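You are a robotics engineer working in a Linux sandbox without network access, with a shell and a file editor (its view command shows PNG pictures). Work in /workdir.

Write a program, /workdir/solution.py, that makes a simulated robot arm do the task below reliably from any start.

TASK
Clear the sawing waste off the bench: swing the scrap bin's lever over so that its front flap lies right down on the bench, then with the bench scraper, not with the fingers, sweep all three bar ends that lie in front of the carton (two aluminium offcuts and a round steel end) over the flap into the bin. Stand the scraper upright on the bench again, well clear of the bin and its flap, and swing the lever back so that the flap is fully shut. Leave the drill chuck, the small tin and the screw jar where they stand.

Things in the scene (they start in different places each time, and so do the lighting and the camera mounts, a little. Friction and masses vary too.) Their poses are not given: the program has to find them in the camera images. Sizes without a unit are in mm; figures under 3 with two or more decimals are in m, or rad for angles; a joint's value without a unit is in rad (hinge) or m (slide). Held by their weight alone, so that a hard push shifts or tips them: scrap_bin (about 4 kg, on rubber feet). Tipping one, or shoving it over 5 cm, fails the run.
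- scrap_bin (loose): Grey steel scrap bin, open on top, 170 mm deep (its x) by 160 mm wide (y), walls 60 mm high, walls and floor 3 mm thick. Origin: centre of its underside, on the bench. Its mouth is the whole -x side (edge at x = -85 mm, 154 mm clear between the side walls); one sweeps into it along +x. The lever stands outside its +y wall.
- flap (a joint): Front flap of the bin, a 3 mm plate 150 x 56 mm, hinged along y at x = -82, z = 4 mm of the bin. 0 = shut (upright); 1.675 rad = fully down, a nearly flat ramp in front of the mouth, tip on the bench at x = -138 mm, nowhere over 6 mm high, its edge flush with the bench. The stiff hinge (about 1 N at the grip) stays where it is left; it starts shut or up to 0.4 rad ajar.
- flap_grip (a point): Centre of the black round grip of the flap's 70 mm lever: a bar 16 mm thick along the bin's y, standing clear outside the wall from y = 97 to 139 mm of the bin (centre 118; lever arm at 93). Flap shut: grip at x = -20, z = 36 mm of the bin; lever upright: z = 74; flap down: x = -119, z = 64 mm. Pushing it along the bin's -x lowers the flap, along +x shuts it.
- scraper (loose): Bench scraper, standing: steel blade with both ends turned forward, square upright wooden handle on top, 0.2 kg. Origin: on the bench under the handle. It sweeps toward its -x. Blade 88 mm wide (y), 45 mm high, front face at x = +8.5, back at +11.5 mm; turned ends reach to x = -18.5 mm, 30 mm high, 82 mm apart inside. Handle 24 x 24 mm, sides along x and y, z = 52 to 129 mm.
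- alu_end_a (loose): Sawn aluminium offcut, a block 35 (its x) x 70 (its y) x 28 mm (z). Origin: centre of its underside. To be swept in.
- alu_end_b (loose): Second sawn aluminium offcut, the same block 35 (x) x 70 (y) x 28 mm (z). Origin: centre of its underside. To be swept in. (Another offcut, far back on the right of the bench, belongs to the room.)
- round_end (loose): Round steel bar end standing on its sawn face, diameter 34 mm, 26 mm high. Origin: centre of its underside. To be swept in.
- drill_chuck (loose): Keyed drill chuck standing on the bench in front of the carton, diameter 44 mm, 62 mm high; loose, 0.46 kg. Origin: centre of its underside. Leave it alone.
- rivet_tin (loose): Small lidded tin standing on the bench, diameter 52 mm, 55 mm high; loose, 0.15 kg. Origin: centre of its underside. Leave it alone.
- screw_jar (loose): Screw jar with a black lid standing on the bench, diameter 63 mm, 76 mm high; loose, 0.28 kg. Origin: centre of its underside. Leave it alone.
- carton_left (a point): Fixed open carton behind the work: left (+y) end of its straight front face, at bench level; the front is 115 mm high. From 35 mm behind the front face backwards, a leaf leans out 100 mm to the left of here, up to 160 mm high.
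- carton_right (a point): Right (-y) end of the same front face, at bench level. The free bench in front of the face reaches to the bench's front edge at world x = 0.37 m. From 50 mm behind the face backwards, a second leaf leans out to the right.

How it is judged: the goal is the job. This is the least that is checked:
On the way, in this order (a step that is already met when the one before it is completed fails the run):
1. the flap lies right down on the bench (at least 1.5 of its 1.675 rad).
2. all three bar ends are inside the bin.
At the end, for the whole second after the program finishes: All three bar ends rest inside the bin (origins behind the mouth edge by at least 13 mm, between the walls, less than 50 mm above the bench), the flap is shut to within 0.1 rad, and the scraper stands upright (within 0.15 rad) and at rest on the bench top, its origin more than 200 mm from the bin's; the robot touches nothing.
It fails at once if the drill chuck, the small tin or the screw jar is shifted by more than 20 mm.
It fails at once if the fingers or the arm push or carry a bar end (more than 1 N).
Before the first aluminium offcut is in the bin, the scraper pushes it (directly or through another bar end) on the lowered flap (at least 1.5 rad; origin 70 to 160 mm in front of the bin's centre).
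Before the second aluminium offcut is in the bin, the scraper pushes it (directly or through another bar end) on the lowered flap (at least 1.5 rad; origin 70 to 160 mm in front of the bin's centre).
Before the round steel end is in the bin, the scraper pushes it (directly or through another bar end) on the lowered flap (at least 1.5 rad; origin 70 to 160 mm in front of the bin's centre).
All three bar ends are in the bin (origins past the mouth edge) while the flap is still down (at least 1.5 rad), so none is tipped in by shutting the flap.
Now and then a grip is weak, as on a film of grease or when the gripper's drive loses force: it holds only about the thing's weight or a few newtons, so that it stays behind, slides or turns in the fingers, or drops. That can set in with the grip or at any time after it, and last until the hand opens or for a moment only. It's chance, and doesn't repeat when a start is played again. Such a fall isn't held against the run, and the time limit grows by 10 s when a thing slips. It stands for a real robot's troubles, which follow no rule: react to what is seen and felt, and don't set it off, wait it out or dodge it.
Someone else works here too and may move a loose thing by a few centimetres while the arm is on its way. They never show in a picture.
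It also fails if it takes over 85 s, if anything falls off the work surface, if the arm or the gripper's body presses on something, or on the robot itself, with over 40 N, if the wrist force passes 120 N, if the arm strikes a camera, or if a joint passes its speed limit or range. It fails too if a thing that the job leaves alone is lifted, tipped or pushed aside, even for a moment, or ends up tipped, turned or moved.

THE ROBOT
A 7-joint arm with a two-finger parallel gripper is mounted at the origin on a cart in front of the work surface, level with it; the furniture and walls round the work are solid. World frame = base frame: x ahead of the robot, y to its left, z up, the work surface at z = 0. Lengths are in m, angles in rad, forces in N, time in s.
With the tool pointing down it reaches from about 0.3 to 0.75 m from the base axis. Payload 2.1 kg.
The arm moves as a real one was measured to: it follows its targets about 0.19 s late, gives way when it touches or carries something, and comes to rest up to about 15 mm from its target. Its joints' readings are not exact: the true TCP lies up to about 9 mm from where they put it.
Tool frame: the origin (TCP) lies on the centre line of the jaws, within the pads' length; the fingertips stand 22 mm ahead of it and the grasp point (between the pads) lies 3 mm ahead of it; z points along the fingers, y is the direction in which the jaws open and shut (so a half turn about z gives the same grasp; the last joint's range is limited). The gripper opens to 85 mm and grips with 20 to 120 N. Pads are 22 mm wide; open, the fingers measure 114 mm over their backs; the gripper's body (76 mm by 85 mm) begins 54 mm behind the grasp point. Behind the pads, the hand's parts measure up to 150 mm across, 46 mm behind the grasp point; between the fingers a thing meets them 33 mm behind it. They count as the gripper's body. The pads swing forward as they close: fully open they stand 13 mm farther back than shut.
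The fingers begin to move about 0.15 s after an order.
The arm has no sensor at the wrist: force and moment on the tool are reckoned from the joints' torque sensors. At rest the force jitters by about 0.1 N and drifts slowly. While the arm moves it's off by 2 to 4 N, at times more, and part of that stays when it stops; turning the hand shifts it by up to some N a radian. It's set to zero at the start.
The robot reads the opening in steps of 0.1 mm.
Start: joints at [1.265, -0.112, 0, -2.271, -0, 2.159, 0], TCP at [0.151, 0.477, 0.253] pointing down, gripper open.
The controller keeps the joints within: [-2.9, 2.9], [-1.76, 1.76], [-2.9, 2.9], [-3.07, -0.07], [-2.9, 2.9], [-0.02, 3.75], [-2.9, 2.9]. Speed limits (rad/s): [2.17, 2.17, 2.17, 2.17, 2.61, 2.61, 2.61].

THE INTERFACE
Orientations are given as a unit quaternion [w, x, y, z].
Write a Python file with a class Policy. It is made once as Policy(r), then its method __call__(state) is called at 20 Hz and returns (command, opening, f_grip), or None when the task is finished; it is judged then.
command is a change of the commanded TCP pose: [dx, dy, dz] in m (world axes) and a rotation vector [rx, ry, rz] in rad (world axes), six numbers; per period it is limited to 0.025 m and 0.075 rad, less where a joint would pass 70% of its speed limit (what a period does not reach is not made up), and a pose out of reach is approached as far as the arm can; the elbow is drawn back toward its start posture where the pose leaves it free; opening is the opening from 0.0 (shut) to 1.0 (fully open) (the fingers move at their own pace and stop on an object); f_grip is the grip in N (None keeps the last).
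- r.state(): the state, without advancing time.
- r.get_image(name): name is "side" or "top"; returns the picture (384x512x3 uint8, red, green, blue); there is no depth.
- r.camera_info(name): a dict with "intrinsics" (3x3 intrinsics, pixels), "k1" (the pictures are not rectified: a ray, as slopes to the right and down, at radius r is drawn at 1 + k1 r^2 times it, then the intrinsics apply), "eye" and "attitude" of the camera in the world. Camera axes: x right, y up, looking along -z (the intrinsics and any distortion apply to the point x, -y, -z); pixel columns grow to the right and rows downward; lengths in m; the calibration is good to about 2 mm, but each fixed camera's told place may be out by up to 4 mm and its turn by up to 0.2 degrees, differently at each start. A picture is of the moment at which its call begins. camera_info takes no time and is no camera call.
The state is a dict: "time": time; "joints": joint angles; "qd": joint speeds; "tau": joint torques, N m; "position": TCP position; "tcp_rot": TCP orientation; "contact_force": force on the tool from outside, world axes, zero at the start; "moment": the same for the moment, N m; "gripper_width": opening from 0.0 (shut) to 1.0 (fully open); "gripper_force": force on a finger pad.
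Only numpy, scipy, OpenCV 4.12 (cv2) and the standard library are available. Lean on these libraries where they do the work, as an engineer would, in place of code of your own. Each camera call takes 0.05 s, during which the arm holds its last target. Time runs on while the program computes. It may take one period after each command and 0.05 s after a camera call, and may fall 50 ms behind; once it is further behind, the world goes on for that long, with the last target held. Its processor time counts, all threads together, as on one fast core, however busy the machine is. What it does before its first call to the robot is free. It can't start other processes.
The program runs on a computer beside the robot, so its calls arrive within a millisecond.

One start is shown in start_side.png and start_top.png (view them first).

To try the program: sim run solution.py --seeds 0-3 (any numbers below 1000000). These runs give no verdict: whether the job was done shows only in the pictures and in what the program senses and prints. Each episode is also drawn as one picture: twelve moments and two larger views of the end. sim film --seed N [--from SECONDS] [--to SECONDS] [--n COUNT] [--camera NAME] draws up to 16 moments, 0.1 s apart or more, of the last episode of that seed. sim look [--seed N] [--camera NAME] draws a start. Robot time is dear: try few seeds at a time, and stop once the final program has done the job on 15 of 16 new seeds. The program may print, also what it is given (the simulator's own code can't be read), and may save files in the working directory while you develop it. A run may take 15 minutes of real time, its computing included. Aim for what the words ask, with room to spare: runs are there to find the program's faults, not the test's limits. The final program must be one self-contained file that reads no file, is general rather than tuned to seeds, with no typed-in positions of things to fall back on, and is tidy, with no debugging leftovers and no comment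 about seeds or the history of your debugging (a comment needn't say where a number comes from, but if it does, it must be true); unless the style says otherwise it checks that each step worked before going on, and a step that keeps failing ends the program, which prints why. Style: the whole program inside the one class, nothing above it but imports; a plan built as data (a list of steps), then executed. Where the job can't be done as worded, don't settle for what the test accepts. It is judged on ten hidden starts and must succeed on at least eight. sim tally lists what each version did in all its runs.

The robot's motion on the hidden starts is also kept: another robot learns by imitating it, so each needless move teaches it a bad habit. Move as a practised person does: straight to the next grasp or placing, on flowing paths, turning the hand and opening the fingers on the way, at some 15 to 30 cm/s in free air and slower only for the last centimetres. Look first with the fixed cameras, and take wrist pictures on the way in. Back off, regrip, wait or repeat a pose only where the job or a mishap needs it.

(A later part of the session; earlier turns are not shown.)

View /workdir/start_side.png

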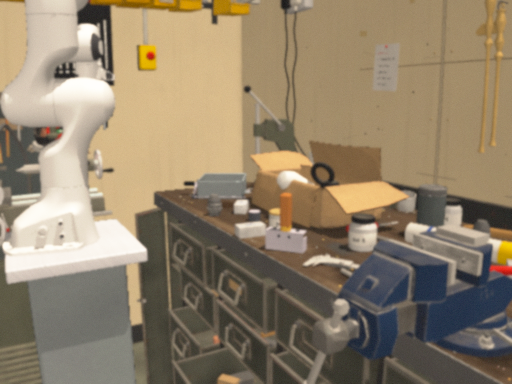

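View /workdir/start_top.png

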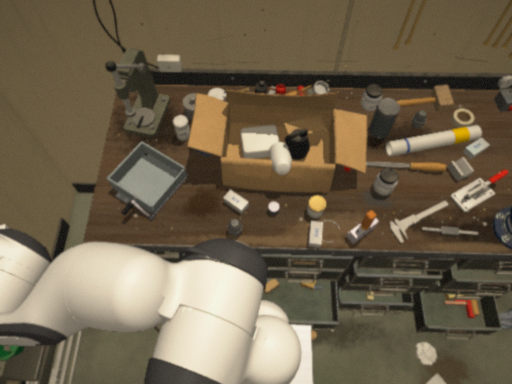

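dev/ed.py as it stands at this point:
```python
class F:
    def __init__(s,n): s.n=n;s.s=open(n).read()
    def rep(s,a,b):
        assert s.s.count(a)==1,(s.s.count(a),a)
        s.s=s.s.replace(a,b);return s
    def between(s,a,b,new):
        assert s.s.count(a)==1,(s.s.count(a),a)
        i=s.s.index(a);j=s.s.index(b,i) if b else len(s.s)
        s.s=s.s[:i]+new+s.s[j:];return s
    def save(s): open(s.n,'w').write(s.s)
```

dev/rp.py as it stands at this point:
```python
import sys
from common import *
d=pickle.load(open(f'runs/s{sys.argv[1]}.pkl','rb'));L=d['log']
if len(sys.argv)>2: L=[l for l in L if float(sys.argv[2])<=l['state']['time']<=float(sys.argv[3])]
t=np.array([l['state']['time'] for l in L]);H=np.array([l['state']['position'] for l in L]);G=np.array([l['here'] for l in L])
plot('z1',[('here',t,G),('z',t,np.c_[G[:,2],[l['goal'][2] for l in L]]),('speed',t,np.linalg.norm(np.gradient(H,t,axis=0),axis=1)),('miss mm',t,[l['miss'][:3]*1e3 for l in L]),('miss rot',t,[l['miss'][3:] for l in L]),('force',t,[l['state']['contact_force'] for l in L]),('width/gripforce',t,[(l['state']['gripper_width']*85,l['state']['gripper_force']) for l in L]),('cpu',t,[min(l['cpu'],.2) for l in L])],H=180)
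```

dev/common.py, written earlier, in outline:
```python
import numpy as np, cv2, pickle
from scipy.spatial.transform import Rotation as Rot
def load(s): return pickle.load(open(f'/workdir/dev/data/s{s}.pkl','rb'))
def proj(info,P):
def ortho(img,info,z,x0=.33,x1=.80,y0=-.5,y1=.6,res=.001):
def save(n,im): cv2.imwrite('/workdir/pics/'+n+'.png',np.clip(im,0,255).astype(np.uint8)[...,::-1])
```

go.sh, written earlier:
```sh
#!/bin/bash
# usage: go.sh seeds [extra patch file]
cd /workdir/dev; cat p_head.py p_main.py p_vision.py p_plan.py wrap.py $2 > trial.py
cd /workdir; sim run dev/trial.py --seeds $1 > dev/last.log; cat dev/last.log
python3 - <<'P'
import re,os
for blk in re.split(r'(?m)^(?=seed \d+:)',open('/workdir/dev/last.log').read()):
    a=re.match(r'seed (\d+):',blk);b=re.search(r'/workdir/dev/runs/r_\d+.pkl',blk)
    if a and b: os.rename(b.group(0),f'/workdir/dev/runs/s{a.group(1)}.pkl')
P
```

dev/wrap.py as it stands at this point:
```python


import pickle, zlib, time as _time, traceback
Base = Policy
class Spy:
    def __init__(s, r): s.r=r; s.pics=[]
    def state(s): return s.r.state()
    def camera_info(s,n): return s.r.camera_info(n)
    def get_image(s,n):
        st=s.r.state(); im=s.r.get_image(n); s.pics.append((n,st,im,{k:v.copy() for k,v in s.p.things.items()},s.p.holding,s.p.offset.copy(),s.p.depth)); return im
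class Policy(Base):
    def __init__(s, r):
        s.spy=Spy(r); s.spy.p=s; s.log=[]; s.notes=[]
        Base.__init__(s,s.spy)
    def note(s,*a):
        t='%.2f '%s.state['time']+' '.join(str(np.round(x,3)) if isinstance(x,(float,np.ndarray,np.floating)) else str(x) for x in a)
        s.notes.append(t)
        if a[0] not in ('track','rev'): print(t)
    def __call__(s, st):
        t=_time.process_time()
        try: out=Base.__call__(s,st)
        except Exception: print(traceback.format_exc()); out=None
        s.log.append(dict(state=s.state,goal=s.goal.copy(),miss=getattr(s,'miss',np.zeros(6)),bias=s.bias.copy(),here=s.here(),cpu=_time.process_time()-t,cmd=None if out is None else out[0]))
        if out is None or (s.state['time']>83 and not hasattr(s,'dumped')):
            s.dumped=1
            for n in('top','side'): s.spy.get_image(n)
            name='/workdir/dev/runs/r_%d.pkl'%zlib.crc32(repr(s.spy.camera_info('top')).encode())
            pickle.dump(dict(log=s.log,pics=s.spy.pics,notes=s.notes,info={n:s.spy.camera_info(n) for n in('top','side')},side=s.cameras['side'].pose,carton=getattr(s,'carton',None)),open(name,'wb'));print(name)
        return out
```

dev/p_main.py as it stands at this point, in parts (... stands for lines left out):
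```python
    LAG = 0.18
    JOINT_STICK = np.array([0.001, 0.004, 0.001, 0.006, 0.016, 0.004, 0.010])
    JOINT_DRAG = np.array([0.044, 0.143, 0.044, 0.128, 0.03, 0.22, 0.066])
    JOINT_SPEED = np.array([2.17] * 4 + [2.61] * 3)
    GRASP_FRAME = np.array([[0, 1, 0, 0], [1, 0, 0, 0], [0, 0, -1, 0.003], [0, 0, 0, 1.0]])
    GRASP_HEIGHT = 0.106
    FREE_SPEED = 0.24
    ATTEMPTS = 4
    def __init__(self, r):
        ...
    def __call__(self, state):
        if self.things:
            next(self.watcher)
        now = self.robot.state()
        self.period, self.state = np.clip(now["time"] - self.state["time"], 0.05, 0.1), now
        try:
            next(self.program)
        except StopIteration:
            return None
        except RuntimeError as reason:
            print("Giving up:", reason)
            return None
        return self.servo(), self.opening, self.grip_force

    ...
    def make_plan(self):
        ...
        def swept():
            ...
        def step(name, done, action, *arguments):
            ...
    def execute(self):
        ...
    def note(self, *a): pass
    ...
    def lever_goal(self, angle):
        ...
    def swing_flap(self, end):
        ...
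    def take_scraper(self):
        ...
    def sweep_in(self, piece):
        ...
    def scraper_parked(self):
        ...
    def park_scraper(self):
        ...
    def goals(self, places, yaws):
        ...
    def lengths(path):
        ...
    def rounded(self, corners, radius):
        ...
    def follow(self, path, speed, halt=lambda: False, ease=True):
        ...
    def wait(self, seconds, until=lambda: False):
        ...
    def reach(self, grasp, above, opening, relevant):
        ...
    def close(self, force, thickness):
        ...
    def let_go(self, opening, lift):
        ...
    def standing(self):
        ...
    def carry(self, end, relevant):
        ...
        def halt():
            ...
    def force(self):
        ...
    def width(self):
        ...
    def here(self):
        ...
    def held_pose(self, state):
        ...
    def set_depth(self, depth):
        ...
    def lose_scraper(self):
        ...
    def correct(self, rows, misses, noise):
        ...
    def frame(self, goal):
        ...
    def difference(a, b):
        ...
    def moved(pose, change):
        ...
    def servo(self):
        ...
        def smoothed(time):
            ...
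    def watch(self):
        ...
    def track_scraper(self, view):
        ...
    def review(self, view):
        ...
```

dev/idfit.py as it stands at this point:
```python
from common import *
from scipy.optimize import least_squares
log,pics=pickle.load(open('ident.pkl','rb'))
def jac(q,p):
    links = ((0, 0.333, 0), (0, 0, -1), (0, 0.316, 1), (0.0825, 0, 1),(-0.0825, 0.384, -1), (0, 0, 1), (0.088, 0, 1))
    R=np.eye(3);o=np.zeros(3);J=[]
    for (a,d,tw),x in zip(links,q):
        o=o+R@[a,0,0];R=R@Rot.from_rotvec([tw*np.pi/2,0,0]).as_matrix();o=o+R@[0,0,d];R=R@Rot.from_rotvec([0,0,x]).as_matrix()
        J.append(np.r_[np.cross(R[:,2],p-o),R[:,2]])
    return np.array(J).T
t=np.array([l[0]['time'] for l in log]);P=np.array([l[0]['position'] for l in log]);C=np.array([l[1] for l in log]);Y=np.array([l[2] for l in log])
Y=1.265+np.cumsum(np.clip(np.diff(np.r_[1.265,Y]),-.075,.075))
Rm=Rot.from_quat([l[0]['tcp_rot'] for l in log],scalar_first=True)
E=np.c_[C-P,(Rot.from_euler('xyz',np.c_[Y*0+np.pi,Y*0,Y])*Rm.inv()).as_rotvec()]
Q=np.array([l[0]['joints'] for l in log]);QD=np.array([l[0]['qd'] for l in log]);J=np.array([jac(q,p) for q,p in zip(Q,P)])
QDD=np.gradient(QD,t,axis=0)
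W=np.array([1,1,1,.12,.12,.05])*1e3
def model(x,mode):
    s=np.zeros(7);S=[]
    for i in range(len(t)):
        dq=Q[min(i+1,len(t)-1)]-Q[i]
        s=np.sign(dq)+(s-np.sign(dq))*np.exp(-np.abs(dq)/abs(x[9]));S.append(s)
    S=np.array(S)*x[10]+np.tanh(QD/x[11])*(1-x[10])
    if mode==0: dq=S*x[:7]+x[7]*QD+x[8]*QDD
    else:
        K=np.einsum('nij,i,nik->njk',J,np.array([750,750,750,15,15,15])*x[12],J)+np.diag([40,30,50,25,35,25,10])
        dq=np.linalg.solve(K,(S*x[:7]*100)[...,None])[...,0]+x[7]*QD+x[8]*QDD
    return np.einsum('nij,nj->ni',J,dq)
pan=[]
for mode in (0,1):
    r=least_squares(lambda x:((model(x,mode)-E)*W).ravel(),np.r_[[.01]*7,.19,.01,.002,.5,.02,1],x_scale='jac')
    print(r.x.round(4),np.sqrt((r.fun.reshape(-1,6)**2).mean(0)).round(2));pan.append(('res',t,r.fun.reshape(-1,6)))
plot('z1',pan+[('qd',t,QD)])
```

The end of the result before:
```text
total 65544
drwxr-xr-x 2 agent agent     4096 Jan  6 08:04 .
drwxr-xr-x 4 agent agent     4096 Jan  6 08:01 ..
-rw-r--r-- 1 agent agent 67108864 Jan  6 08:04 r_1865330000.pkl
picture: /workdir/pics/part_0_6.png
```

```bash
cd /workdir/dev; rm runs/*; python3 - <<'E'
from ed import F
f=F('wrap.py')
f.rep("s.pics.append((n,st,im,","s.pics.append((n,st,im[110:290,70:450].copy(),")
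f.save()
f=F('p_main.py')
f.rep('''        if self.things:
            next(self.watcher)
''','''        if self.holding and self.width() < 0.019:
            raise RuntimeError("lost")
        if self.things:
            next(self.watcher)
''').save()
E
./go.sh 6; python3 rp.py 6
```

View /workdir/pics/z1.png

```text
seed 6: ran (45.68 s, 0.47 s of it while the program computed)
  peaks (forces smoothed over 0.04 s; joint_speed as a share of its limit): {'wrist_N': 14.71, 'joint_speed': 0.45}
  printed:
    0.00 lower the flap
    4.22 closed 0.015 19.66 [2.037 4.651 4.151]
    6.02 lever 10.089 [1.001 3.549 8.381]
    6.67 take the scraper
    11.57 closed 0.023 70.1 [0.171 0.422 1.134]
    11.57 sweep in block_2
    11.57 plan 0.0 0.018 [88. -0.]
    18.52 sweep in round
    18.52 plan 0.2 0.017 [101.  19.]
    26.32 sweep in block_1
    26.32 plan 2.4 0.035 [57.  1.]
    35.32 stand the scraper clear
    37.92 park [ 0.746 -1.582 -1.082] [ 0.441 -0.02   0.   ]
    38.67 shut the flap
    41.67 closed 0.015 19.795 [5.356 4.748 2.439]
    43.07 lever 10.787 [-0.569 -3.258 19.782]
    /workdir/dev/runs/r_1865330000.pkl
seed 6 drawn, picture: /workdir/pics/film_35_6.png
1 run
```

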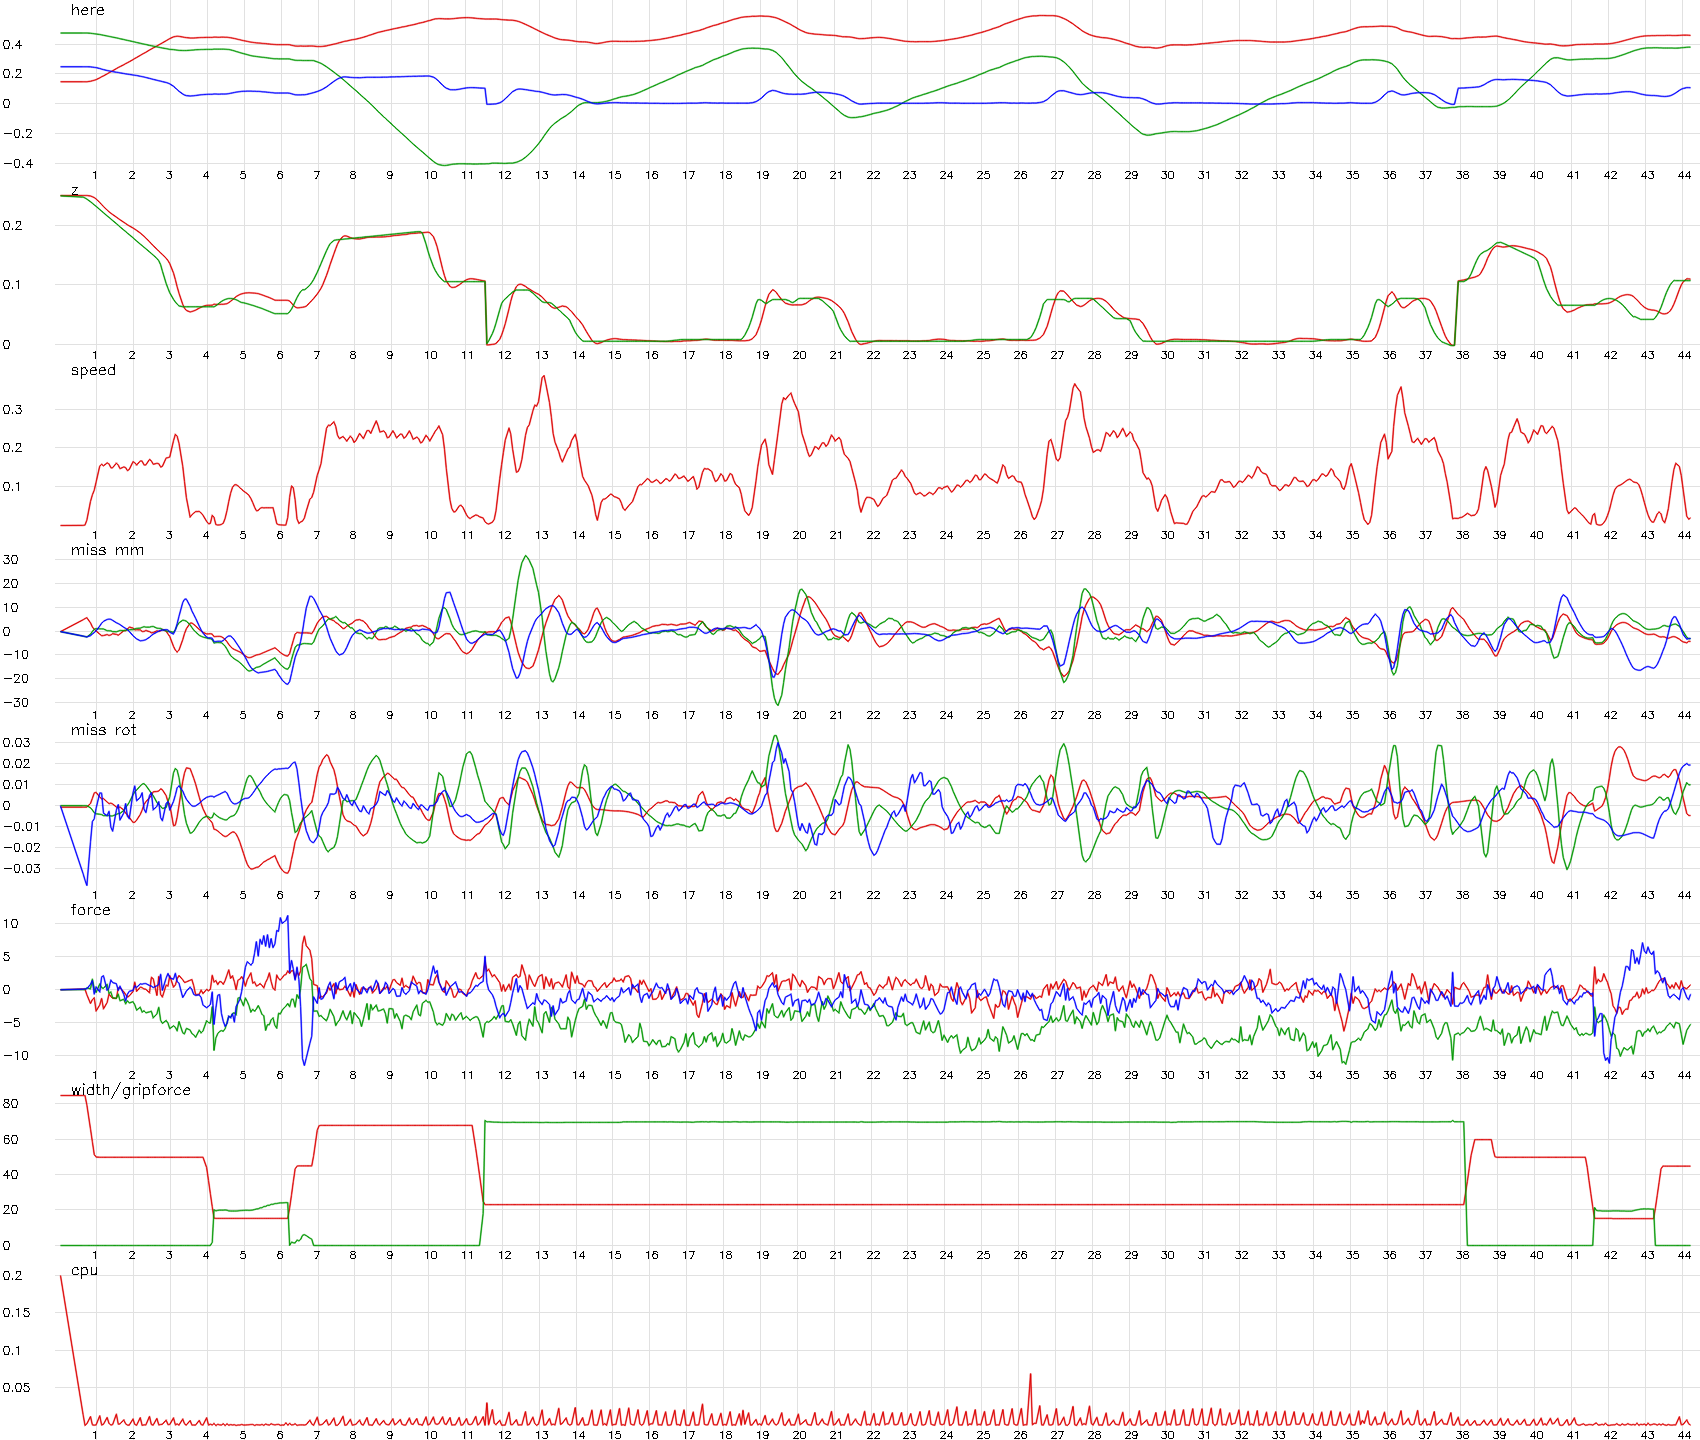

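View /workdir/pics/film_35_6.png

```bash
cd /workdir/dev; cat > id2.py <<'E'
import sys
from common import *
src=open('idfit.py').read();exec(src[src.index('def jac'):src.index('t=np.array')])
def data(f):
    d=pickle.load(open(f,'rb'));L=d['log'][:-1]
    t=np.array([l['state']['time'] for l in L]);t[0]=t[1]-.05;P=np.array([l['state']['position'] for l in L]);Rm=Rot.from_quat([l['state']['tcp_rot'] for l in L],scalar_first=True)
    C=P[0]+np.cumsum([l['cmd'][:3] for l in L],0);Rc=[Rm[0]]
    for l in L: Rc.append(Rot.from_rotvec(l['cmd'][3:])*Rc[-1])
    Rc=Rot.concatenate(Rc[1:])
    Q=np.array([l['state']['joints'] for l in L]);QD=np.array([l['state']['qd'] for l in L])
    gf=np.array([l['state']['gripper_force'] for l in L])
    # uniform grid, zero-order hold for commands
    T=np.arange(t[0],t[-1],.05)+1e-3;i=np.searchsorted(t,T,'right')-1
    from scipy.interpolate import CubicSpline
    from scipy.spatial.transform import Slerp
    T=np.minimum(T,t[-1])
    ok=~((gf[i]>1)&(gf[i]<40));ok=np.convolve(~ok,np.ones(15),'same')==0
    return T,C[i],Rc[i],CubicSpline(t,P)(T),Slerp(t,Rm)(T),CubicSpline(t,Q)(T),CubicSpline(t,QD)(T),ok
from scipy.ndimage import gaussian_filter1d as gf1
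W=np.array([1,1,1,.12,.12,.05])*1e3
D=[data(f'runs/s{s}.pkl') for s in sys.argv[1:]]
for n in (1,2,3,4):
  Ms=[];ys=[]
  for T,C,Rc,P,Rm,Q,QD,ok in D:
    J=np.array([jac(q,p) for q,p in zip(Q,P)]);V=np.einsum('nij,nj->ni',J,QD);QP=np.einsum('nij,nj->ni',np.linalg.pinv(J),V);QA=np.gradient(QP,.05,axis=0);A=np.gradient(V,.05,axis=0)
    s=np.zeros(7);S=[]
    for q in QP: dq=q*.05;s=np.sign(dq)+(s-np.sign(dq))*np.exp(-np.abs(dq)/.002);S.append(s)
    S=np.array(S);k=np.maximum(np.arange(len(T))-n,0)
    E=np.c_[C[k]-P,(Rc[k]*Rm.inv()).as_rotvec()]
    grp=[[0,2],[1],[3],[4],[5],[6]]
    cols=[sum(J[:,:,k]*X[:,k,None] for k in g) for X in (S,QP,QA) for g in grp]+[J[:,:,1]*QA[:,3,None],J[:,:,3]*QA[:,1,None]]+[np.tile(np.eye(6)[k],(len(T),1)) for k in (2,)]
    Ms.append(np.stack([gf1(c*W,1,axis=0)[ok].ravel() for c in cols],1));ys.append(gf1(E*W,1,axis=0)[ok].ravel())
  M=np.vstack(Ms);y=np.concatenate(ys)
  x=np.linalg.lstsq(M,y,rcond=None)[0];r=(M@x-y).reshape(-1,6)
  print(n,'\n',x[:18].reshape(3,6).round(4),x[18:].round(4),r.std(0).round(2))
E
python3 id2.py 6; python3 -c "
import pickle
d=pickle.load(open('runs/s6.pkl','rb'))
for n in d['notes']:
    if 'track' in n: print(n)"
```

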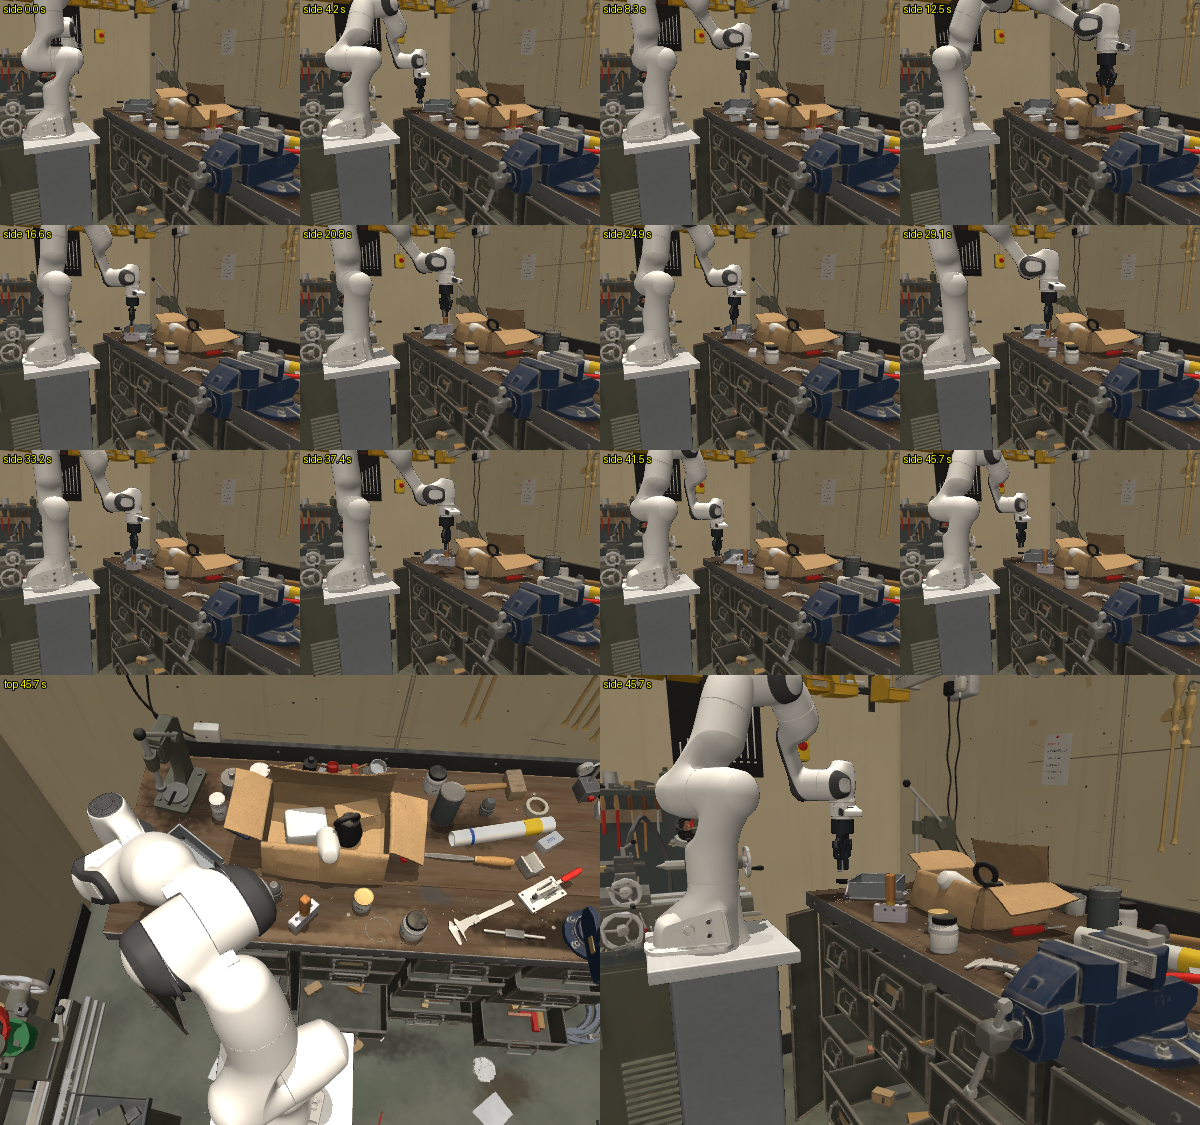

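```text
1 
 [[ 0.0033  0.0031  0.0034  0.0142 -0.0046  0.0088]
 [ 0.1661  0.2506  0.2518  0.2552  0.3383  0.2017]
 [ 0.0182  0.0209  0.0217  0.0023  0.009   0.0135]] [-0.0007 -0.0017  0.0041] [4.76 4.25 5.9  1.45 1.61 0.56]
2 
 [[ 0.0028  0.0039  0.0038  0.0161 -0.0027  0.01  ]
 [ 0.1221  0.2106  0.2107  0.2007  0.2919  0.1521]
 [ 0.013   0.0132  0.0163  0.0019  0.0061  0.0075]] [-0.0001 -0.004   0.0043] [3.96 3.46 4.64 1.28 1.42 0.51]
3 
 [[ 0.0025  0.0041  0.0041  0.0175 -0.001   0.0113]
 [ 0.0766  0.1675  0.1659  0.1468  0.24    0.1014]
 [ 0.008   0.0051  0.0111  0.003   0.0029  0.0013]] [ 0.0004 -0.0067  0.0045] [3.5  3.26 4.05 1.14 1.33 0.5 ]
4 
 [[ 0.0023  0.004   0.0044  0.0185  0.0003  0.0126]
 [ 0.029   0.1212  0.1178  0.0928  0.1849  0.0497]
 [ 0.0041 -0.0024  0.0071  0.0038  0.0006 -0.0025]] [ 0.0008 -0.0098  0.0046] [3.26 3.28 3.89 1.06 1.33 0.5 ]
11.62 track [-3.   3.1] 2.06 0.93 [-0.   0.   0.  -0.1]
12.07 track [-0.5  0.9] 2.47 0.94 [ 0.5  4.1  0.5 -0.4]
12.52 track [-0.8  1. ] 2.44 0.93 [ 0.6  4.6  0.6 -0.4]
12.97 track [-0.1  0.9] 2.34 0.93 [ 0.5  5.2  0.7 -0.4]
13.42 track [-0.7  1.1] 2.07 0.93 [ 0.5  5.4  1.  -0.4]
13.87 track [ 0.2 -0.8] 1.77 0.92 [ 0.3  5.9  1.4 -0.4]
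14.32 track [-0.6 -1.1] 1.82 0.92 [ 0.4  5.7  1.1 -0.4]
14.57 track [-0.3 -0.9] 1.97 0.92 [ 0.2  5.7  0.8 -0.5]
14.82 track [ 0.4 -1.2] 1.76 0.91 [ 0.   5.6  0.6 -0.4]
15.07 track [-0.1 -0.6] 1.78 0.92 [ 0.1  5.5  0.4 -0.5]
15.32 track [ 0.1 -0.9] 1.99 0.87 [ 0.1  5.4  0.2 -0.5]
15.57 track [0. 0.] 1.98 0.86 [ 0.1  5.4  0.1 -0.5]
15.82 track [ 0.5 -0.1] 1.81 0.85 [ 0.1  5.4  0.1 -0.5]
16.07 track [-0.   0.2] 1.87 0.83 [ 0.1  5.3  0.1 -0.4]
16.32 track [0.9 0.6] 2.04 0.73 [ 0.1  5.3  0.1 -0.4]
16.57 track [1.4 1.6] 1.83 0.79 [ 0.3  5.2  0.2 -0.4]
16.82 track [3.6 1.8] 1.75 0.82 [ 0.8  5.1  0.5 -0.5]
17.07 track [2.6 0.6] 1.69 0.85 [ 1.9  4.8  0.9 -0.6]
17.32 track [ 2.6 -0.9] 1.65 0.88 [ 2.5  4.5  1.  -0.5]
17.57 track [2.3 0.1] 1.53 0.88 [ 2.9  4.1  0.8 -0.3]
17.82 track [ 0.7 -0.6] 1.48 0.89 [ 3.5  3.8  0.9 -0.3]
18.07 track [ 0.9 -1.7] 1.41 0.91 [ 3.6  3.7  0.8 -0.2]
18.32 track [-1.4 -2. ] 1.41 0.91 [ 3.7  3.4  0.4 -0.1]
18.57 track [-0.7 -0.7] 1.49 0.85 [3.1 3.5 0.  0.1]
19.02 track [-0.5  1.2] 2.01 0.9 [ 2.9  3.5 -0.1  0.1]
19.47 track [-0.3  1.2] 2.45 0.86 [2.8 3.7 0.1 0.1]
19.92 track [-2.   0.8] 2.1 0.83 [2.7 3.8 0.3 0.2]
20.37 track [-1.1  1.6] 1.76 0.89 [1.8 4.4 0.6 0.3]
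20.82 track [-0.6  1.5] 1.73 0.93 [1.1 4.9 1.1 0.6]
21.27 track [-1.4  0.4] 2.04 0.93 [0.5 5.3 1.6 1.1]
21.72 track [-1.6  1.1] 2.18 0.89 [-0.5  5.7  1.7  1.6]
21.97 track [-0.5  0.3] 2.22 0.9 [-1.3  6.1  2.   2. ]
22.22 track [-0.4  0.3] 2.14 0.92 [-1.5  6.2  2.1  2.1]
22.47 track [-0.2 -0.2] 2.1 0.91 [-1.7  6.3  2.1  2.3]
22.72 track [-0.9 -0.8] 2.05 0.9 [-1.7  6.3  2.1  2.3]
22.97 track [ 0.3 -2.1] 1.98 0.93 [-2.   6.4  1.9  2.3]
23.22 track [-0.5 -1.7] 1.88 0.92 [-2.1  6.2  1.5  2.4]
23.47 track [-0.5 -1.2] 2.0 0.91 [-2.3  6.1  1.2  2.4]
23.72 track [ 0.5 -1.4] 1.93 0.91 [-2.4  6.1  0.9  2.3]
23.97 track [-0.4 -1.7] 1.95 0.86 [-2.6  6.   0.7  2.6]
24.22 track [ 1.3 -1.3] 1.95 0.82 [-2.9  5.9  0.3  2.8]
24.47 track [ 3.  -0.1] 1.94 0.82 [-3.1  5.8  0.1  3.2]
24.72 track [ 3.2 -1.2] 1.71 0.87 [-2.9  5.5  0.1  3.7]
24.97 track [ 0.1 -0.2] 1.62 0.88 [-2.6  5.1 -0.1  4.2]
25.22 track [3.9 1.2] 1.66 0.88 [-2.6  5.1 -0.2  4.2]
25.47 track [-1.3 -0.8] 1.55 0.91 [-1.4  4.6  0.1  4. ]
25.72 track [0.7 0.9] 1.41 0.89 [-1.9  4.7 -0.1  4.1]
25.97 track [-0.7  0.1] 1.43 0.84 [-1.6  4.7  0.1  4.1]
26.22 track [ 1.8 -0.4] 1.66 0.67 [-1.7  4.8  0.1  4.1]
26.47 track [0.5 0. ] 1.67 0.66 [-1.4  4.5  0.   4.1]
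26.92 track [-0.2  1.3] 2.14 0.88 [-1.3  4.5  0.   4.1]
27.37 track [-0.1  0.8] 2.13 0.88 [-1.3  4.6  0.3  4.2]
27.82 track [-3.2  1.5] 1.84 0.88 [-1.3  4.7  0.5  4.2]
28.27 track [0.5 2.4] 1.84 0.84 [-2.5  5.6  1.   4.1]
28.72 track [-0.4 -1.2] 2.51 0.81 [-2.2  5.8  1.8  4.1]
29.17 track [-0.7  1.6] 2.63 0.81 [-2.4  5.7  1.3  4. ]
29.62 track [-1.   1.2] 2.57 0.81 [-2.6  6.1  1.9  4.1]
29.87 track [-0.6  1. ] 2.63 0.81 [-2.8  6.4  2.2  4.1]
30.12 track [-0.9  1.1] 2.59 0.75 [-3.   6.5  2.5  4.1]
30.37 track [-1.4  0.4] 2.66 0.81 [-3.2  6.7  2.7  4.1]
30.62 track [-1.5  0.5] 2.5 0.87 [-3.4  6.9  2.8  4.1]
30.87 track [-1.5  0.5] 2.41 0.88 [-3.7  7.1  2.8  4.2]
31.12 track [-1.7 -0.6] 2.28 0.89 [-4.1  7.2  2.9  4.3]
31.37 track [-0.7 -0.3] 2.22 0.89 [-4.4  7.4  2.8  4.3]
31.62 track [0.7 0.2] 2.23 0.89 [-4.6  7.4  2.8  4.3]
31.87 track [ 0.9 -0.1] 2.24 0.89 [-4.3  7.3  2.8  4.3]
32.12 track [ 1.  -0.8] 2.09 0.9 [-4.   7.2  2.8  4.2]
32.37 track [-0.3 -0.2] 1.94 0.93 [-3.6  7.   2.6  3.9]
32.62 track [ 0.2 -2.6] 2.06 0.92 [-3.7  7.   2.6  3.9]
32.87 track [ 0.5 -2.4] 2.02 0.92 [-3.6  6.8  2.   3.8]
33.12 track [-0.2 -1.6] 2.01 0.91 [-3.6  6.5  1.5  3.8]
33.37 track [ 0.3 -0.4] 1.77 0.91 [-3.7  6.4  1.2  3.8]
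33.62 track [-0.1 -0.8] 2.03 0.87 [-3.6  6.3  1.1  3.8]
33.87 track [ 0.9 -0.3] 2.05 0.8 [-3.7  6.3  1.   3.9]
34.12 track [ 1.2 -1.2] 1.87 0.82 [-3.6  6.2  0.9  3.9]
34.37 track [ 2.6 -1.1] 1.81 0.82 [-3.6  6.   0.7  4.1]
34.62 track [ 2.9 -1.1] 1.67 0.85 [-3.2  5.6  0.5  4.4]
34.87 track [ 2.5 -0.6] 1.68 0.88 [-2.6  5.1  0.2  4.6]
35.12 track [3.4 1.2] 1.69 0.88 [-2.1  4.8  0.1  4.7]
35.37 track [0.7 0.7] 1.76 0.88 [-1.1  4.4  0.4  4.6]
35.82 track [-1.1  1. ] 2.03 0.91 [-0.9  4.3  0.5  4.6]
36.27 track [-1.9  0.4] 2.05 0.91 [-1.   4.5  0.7  4.5]
36.72 track [-1.5  0.9] 1.89 0.88 [-1.6  4.8  0.8  4.5]
37.17 track [ 0.7 -1.5] 1.86 0.88 [-2.1  5.3  1.1  4.5]
37.62 track [-2.  -0.6] 2.36 0.88 [-1.9  4.9  0.6  4.5]
```

```bash
cd /workdir/dev; cat >> id2.py <<'E'
T,C,Rc,P,Rm,Q,QD,ok=D[-1];n=ok.sum()
k=np.maximum(np.arange(len(T))-4,0)
m=(T>10)&(T<24)
R=np.zeros((len(T),6));R[ok]=r[-n:]
plot('z1',[('res',T[m],R[m,:3]),('cmd vel y / act',T[m],np.c_[np.gradient(C[:,1],.05),np.gradient(P[:,1],.05)][m]),('cmd vel z / act',T[m],np.c_[np.gradient(C[:,2],.05),np.gradient(P[:,2],.05)][m]),('cmd vel x',T[m],np.c_[np.gradient(C[:,0],.05),np.gradient(P[:,0],.05)][m]),('C-P',T[m],(C[k]-P)[m]*1e3),('qd',T[m],QD[m])])
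E
python3 id2.py 6 >/dev/null
```

View /workdir/pics/z1.png

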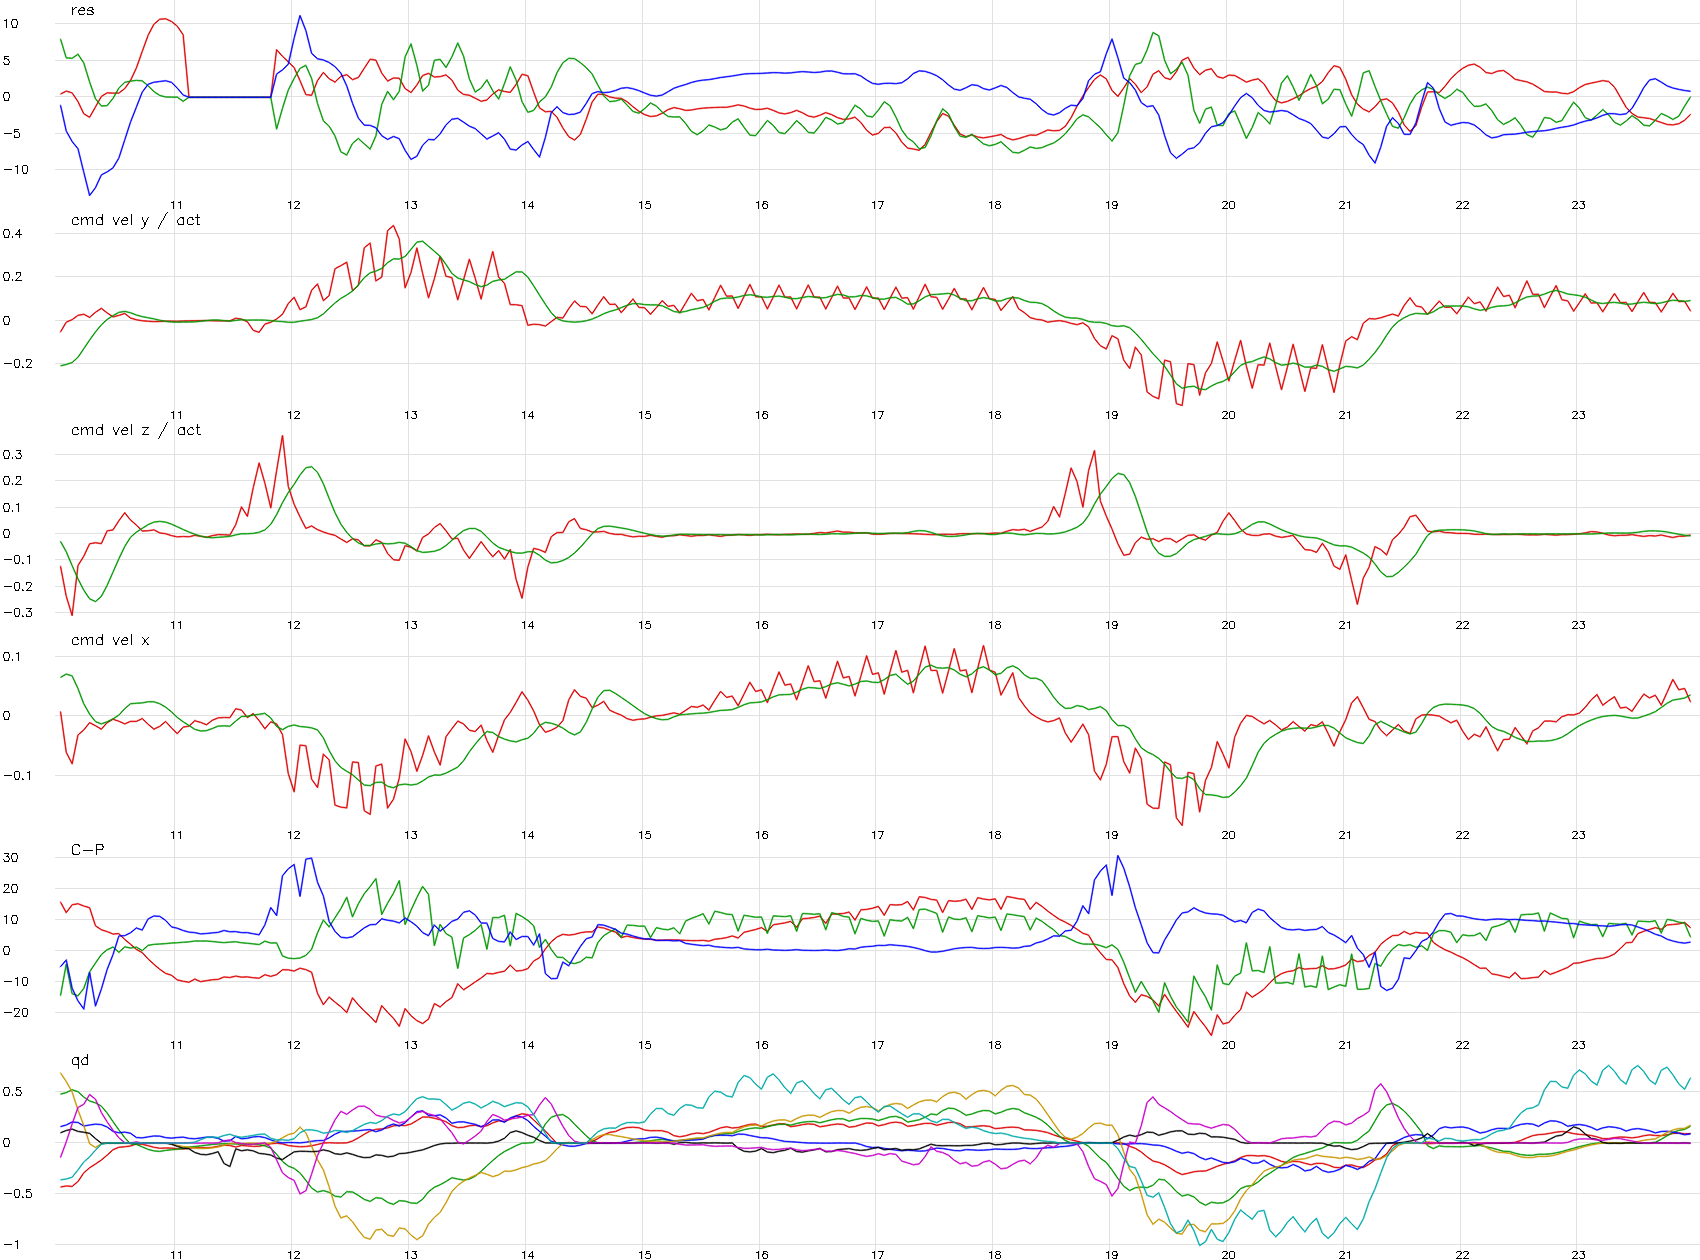

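```bash
cd /workdir/dev; cat > id3.py <<'E'
src=open('id2.py').read();exec(src[:src.index('for n in (1,2,3,4)')])
pre=[]
for T,C,Rc,P,Rm,Q,QD,ok in D:
    J=np.array([jac(q,p) for q,p in zip(Q,P)]);V=np.einsum('nij,nj->ni',J,QD);QP=np.einsum('nij,nj->ni',np.linalg.pinv(J),V)
    pre.append((J,V,QP))
def run(n,kx,eps,true=False,show=False,acc=True):
  Ms=[];ys=[]
  for (T,C,Rc,P,Rm,Q,QD,ok),(J,V,QP) in zip(D,pre):
    if true: QP=QD
    QA=np.gradient(QP,.05,axis=0);A=np.gradient(V,.05,axis=0)
    s=np.zeros(7);S=[]
    for q in QP: dq=q*.05;s=np.sign(dq)+(s-np.sign(dq))*np.exp(-np.abs(dq)/eps);S.append(s)
    S=np.array(S);k=np.maximum(np.arange(len(T))-n,0)
    E=np.c_[C[k]-P,(Rc[k]*Rm.inv()).as_rotvec()]
    K=np.einsum('nij,i,nik->njk',J,np.array([750,750,750,15,15,15.])*kx,J)+np.diag([40,30,50,25,35,25,10]);G=J@np.linalg.inv(K);H=G@J.transpose(0,2,1)
    grp=[[0,2],[1],[3],[4],[5],[6]]
    cols=[sum(G[:,:,k]*X[:,k,None] for k in g) for X in (S,QP) for g in grp]+[V*[1,1,1,0,0,0],V*[0,0,0,1,1,1],np.einsum('nij,nj->ni',H,A*[1,1,1,0,0,0])*acc,H[:,:,2]]
    Ms.append(np.stack([gf1(c*W,1,axis=0)[ok].ravel() for c in cols],1));ys.append(gf1(E*W,1,axis=0)[ok].ravel())
  M=np.vstack(Ms);y=np.concatenate(ys)
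  x=np.linalg.lstsq(M,y,rcond=None)[0];r=(M@x-y).reshape(-1,6)
  print(n,kx,eps,true,acc,x.round(2),r.std(0).round(2))
np.set_printoptions(linewidth=200,suppress=True)
for n in (2,3,4):
  for kx in (0,.3,.6,1,1.5): run(n,kx,.001)
for eps in (.0003,.001,.003): run(3,.6,eps,True)
run(3,.6,.001,acc=False);run(4,.6,.001,acc=False)
E
python3 id3.py 6
```

```text
2 0 0.001 False True [ 0.12  0.1   0.09  0.46 -0.06  0.11  5.34  6.07  5.04  9.25  7.15  1.62  0.   -0.02  0.7   0.22] [4.4  3.52 5.3  1.22 1.49 0.58]
2 0.3 0.001 False True [0.52 0.61 0.59 0.67 0.09 0.16 2.81 4.62 5.79 6.54 3.53 0.82 0.1  0.1  4.28 1.79] [3.08 2.63 3.15 1.27 1.41 0.47]
2 0.6 0.001 False True [ 0.87  0.83  0.82  0.72  0.07  0.17 -1.13  4.86  5.66  7.18  2.55  0.76  0.12  0.11  7.96  3.2 ] [3.21 2.84 3.04 1.4  1.68 0.42]
2 1 0.001 False True [ 1.29  1.1   1.03  0.74  0.04  0.18 -6.81  5.9   5.14  8.34  1.46  0.83  0.13  0.12 12.81  4.93] [3.39 3.06 3.   1.44 1.87 0.38]
2 1.5 0.001 False True [  1.73   1.41   1.22   0.73  -0.01   0.19 -13.56   7.5    4.47   9.84   0.57   0.98   0.14   0.13  18.79   6.96] [3.53 3.2  2.99 1.46 2.05 0.36]
3 0 0.001 False True [ 0.12  0.11  0.1   0.56 -0.03  0.12  5.69  6.44  5.3   8.76  7.1   1.7  -0.05 -0.09  0.49  0.22] [3.86 2.97 4.29 1.07 1.28 0.61]
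3 0.3 0.001 False True [0.48 0.63 0.66 0.8  0.1  0.16 0.81 4.18 4.81 5.41 2.97 0.74 0.06 0.05 2.68 1.79] [2.55 2.47 2.33 1.09 1.15 0.49]
3 0.6 0.001 False True [ 0.81  0.85  0.95  0.87  0.08  0.16 -3.64  4.54  4.55  6.17  2.18  0.75  0.08  0.06  4.95  3.21] [2.74 2.7  2.26 1.21 1.47 0.44]
3 1 0.001 False True [ 1.19  1.11  1.2   0.89  0.03  0.15 -9.8   5.6   3.98  7.44  1.33  0.88  0.09  0.07  7.94  4.96] [2.95 2.91 2.23 1.27 1.72 0.4 ]
3 1.5 0.001 False True [  1.59   1.42   1.41   0.89  -0.02   0.16 -17.04   7.2    3.31   9.02   0.66   1.09   0.1    0.07  11.61   7.02] [3.11 3.04 2.22 1.33 1.95 0.38]
4 0 0.001 False True [ 0.12  0.1   0.1   0.62  0.    0.14  6.06  6.77  5.53  8.55  7.01  1.79 -0.11 -0.15  0.31  0.21] [3.74 2.9  3.95 1.   1.21 0.66]
4 0.3 0.001 False True [ 0.48  0.63  0.73  0.89  0.13  0.16 -0.56  3.91  4.12  4.5   2.21  0.67  0.02  0.    1.39  1.76] [2.44 2.6  2.24 0.99 1.02 0.56]
4 0.6 0.001 False True [ 0.8   0.85  1.06  0.97  0.12  0.16 -5.39  4.32  3.77  5.28  1.42  0.72  0.04  0.01  2.54  3.19] [2.61 2.81 2.17 1.12 1.36 0.51]
4 1 0.001 False True [  1.17   1.1    1.34   1.     0.08   0.15 -11.88   5.4    3.21   6.55   0.63   0.89   0.05   0.02   4.04   4.94] [2.8  2.99 2.13 1.21 1.67 0.46]
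4 1.5 0.001 False True [  1.56   1.41   1.57   1.01   0.03   0.15 -19.46   6.94   2.58   8.12   0.02   1.14   0.06   0.02   5.86   7.  ] [2.95 3.1  2.11 1.31 1.94 0.44]
3 0.6 0.0003 True True [ 1.03  0.9   1.05  1.15  0.03  0.2  -3.84  4.43  4.42  4.05  2.3   0.59  0.08  0.07  4.84  3.23] [2.45 2.6  2.26 1.22 1.46 0.42]
3 0.6 0.001 True True [ 0.92  0.84  0.97  1.08  0.01  0.19 -3.67  4.54  4.49  5.12  2.4   0.61  0.08  0.07  4.96  3.23] [2.59 2.71 2.26 1.27 1.41 0.44]
3 0.6 0.003 True True [ 0.77  0.72  0.81  1.   -0.09  0.15 -3.14  4.85  4.74  6.18  2.84  0.71  0.08  0.07  5.05  3.22] [2.77 2.82 2.36 1.3  1.39 0.46]
3 0.6 0.001 False False [ 0.75  0.8   0.93  0.78  0.12  0.12 -3.23  4.48  5.1   7.15  2.09  0.93  0.08  0.05  0.    3.09] [2.94 3.31 3.8  1.28 1.64 0.49]
4 0.6 0.001 False False [ 0.77  0.82  1.05  0.93  0.14  0.14 -5.17  4.3   4.06  5.79  1.38  0.81  0.04  0.01  0.    3.12] [2.69 2.93 2.68 1.16 1.47 0.53]
```

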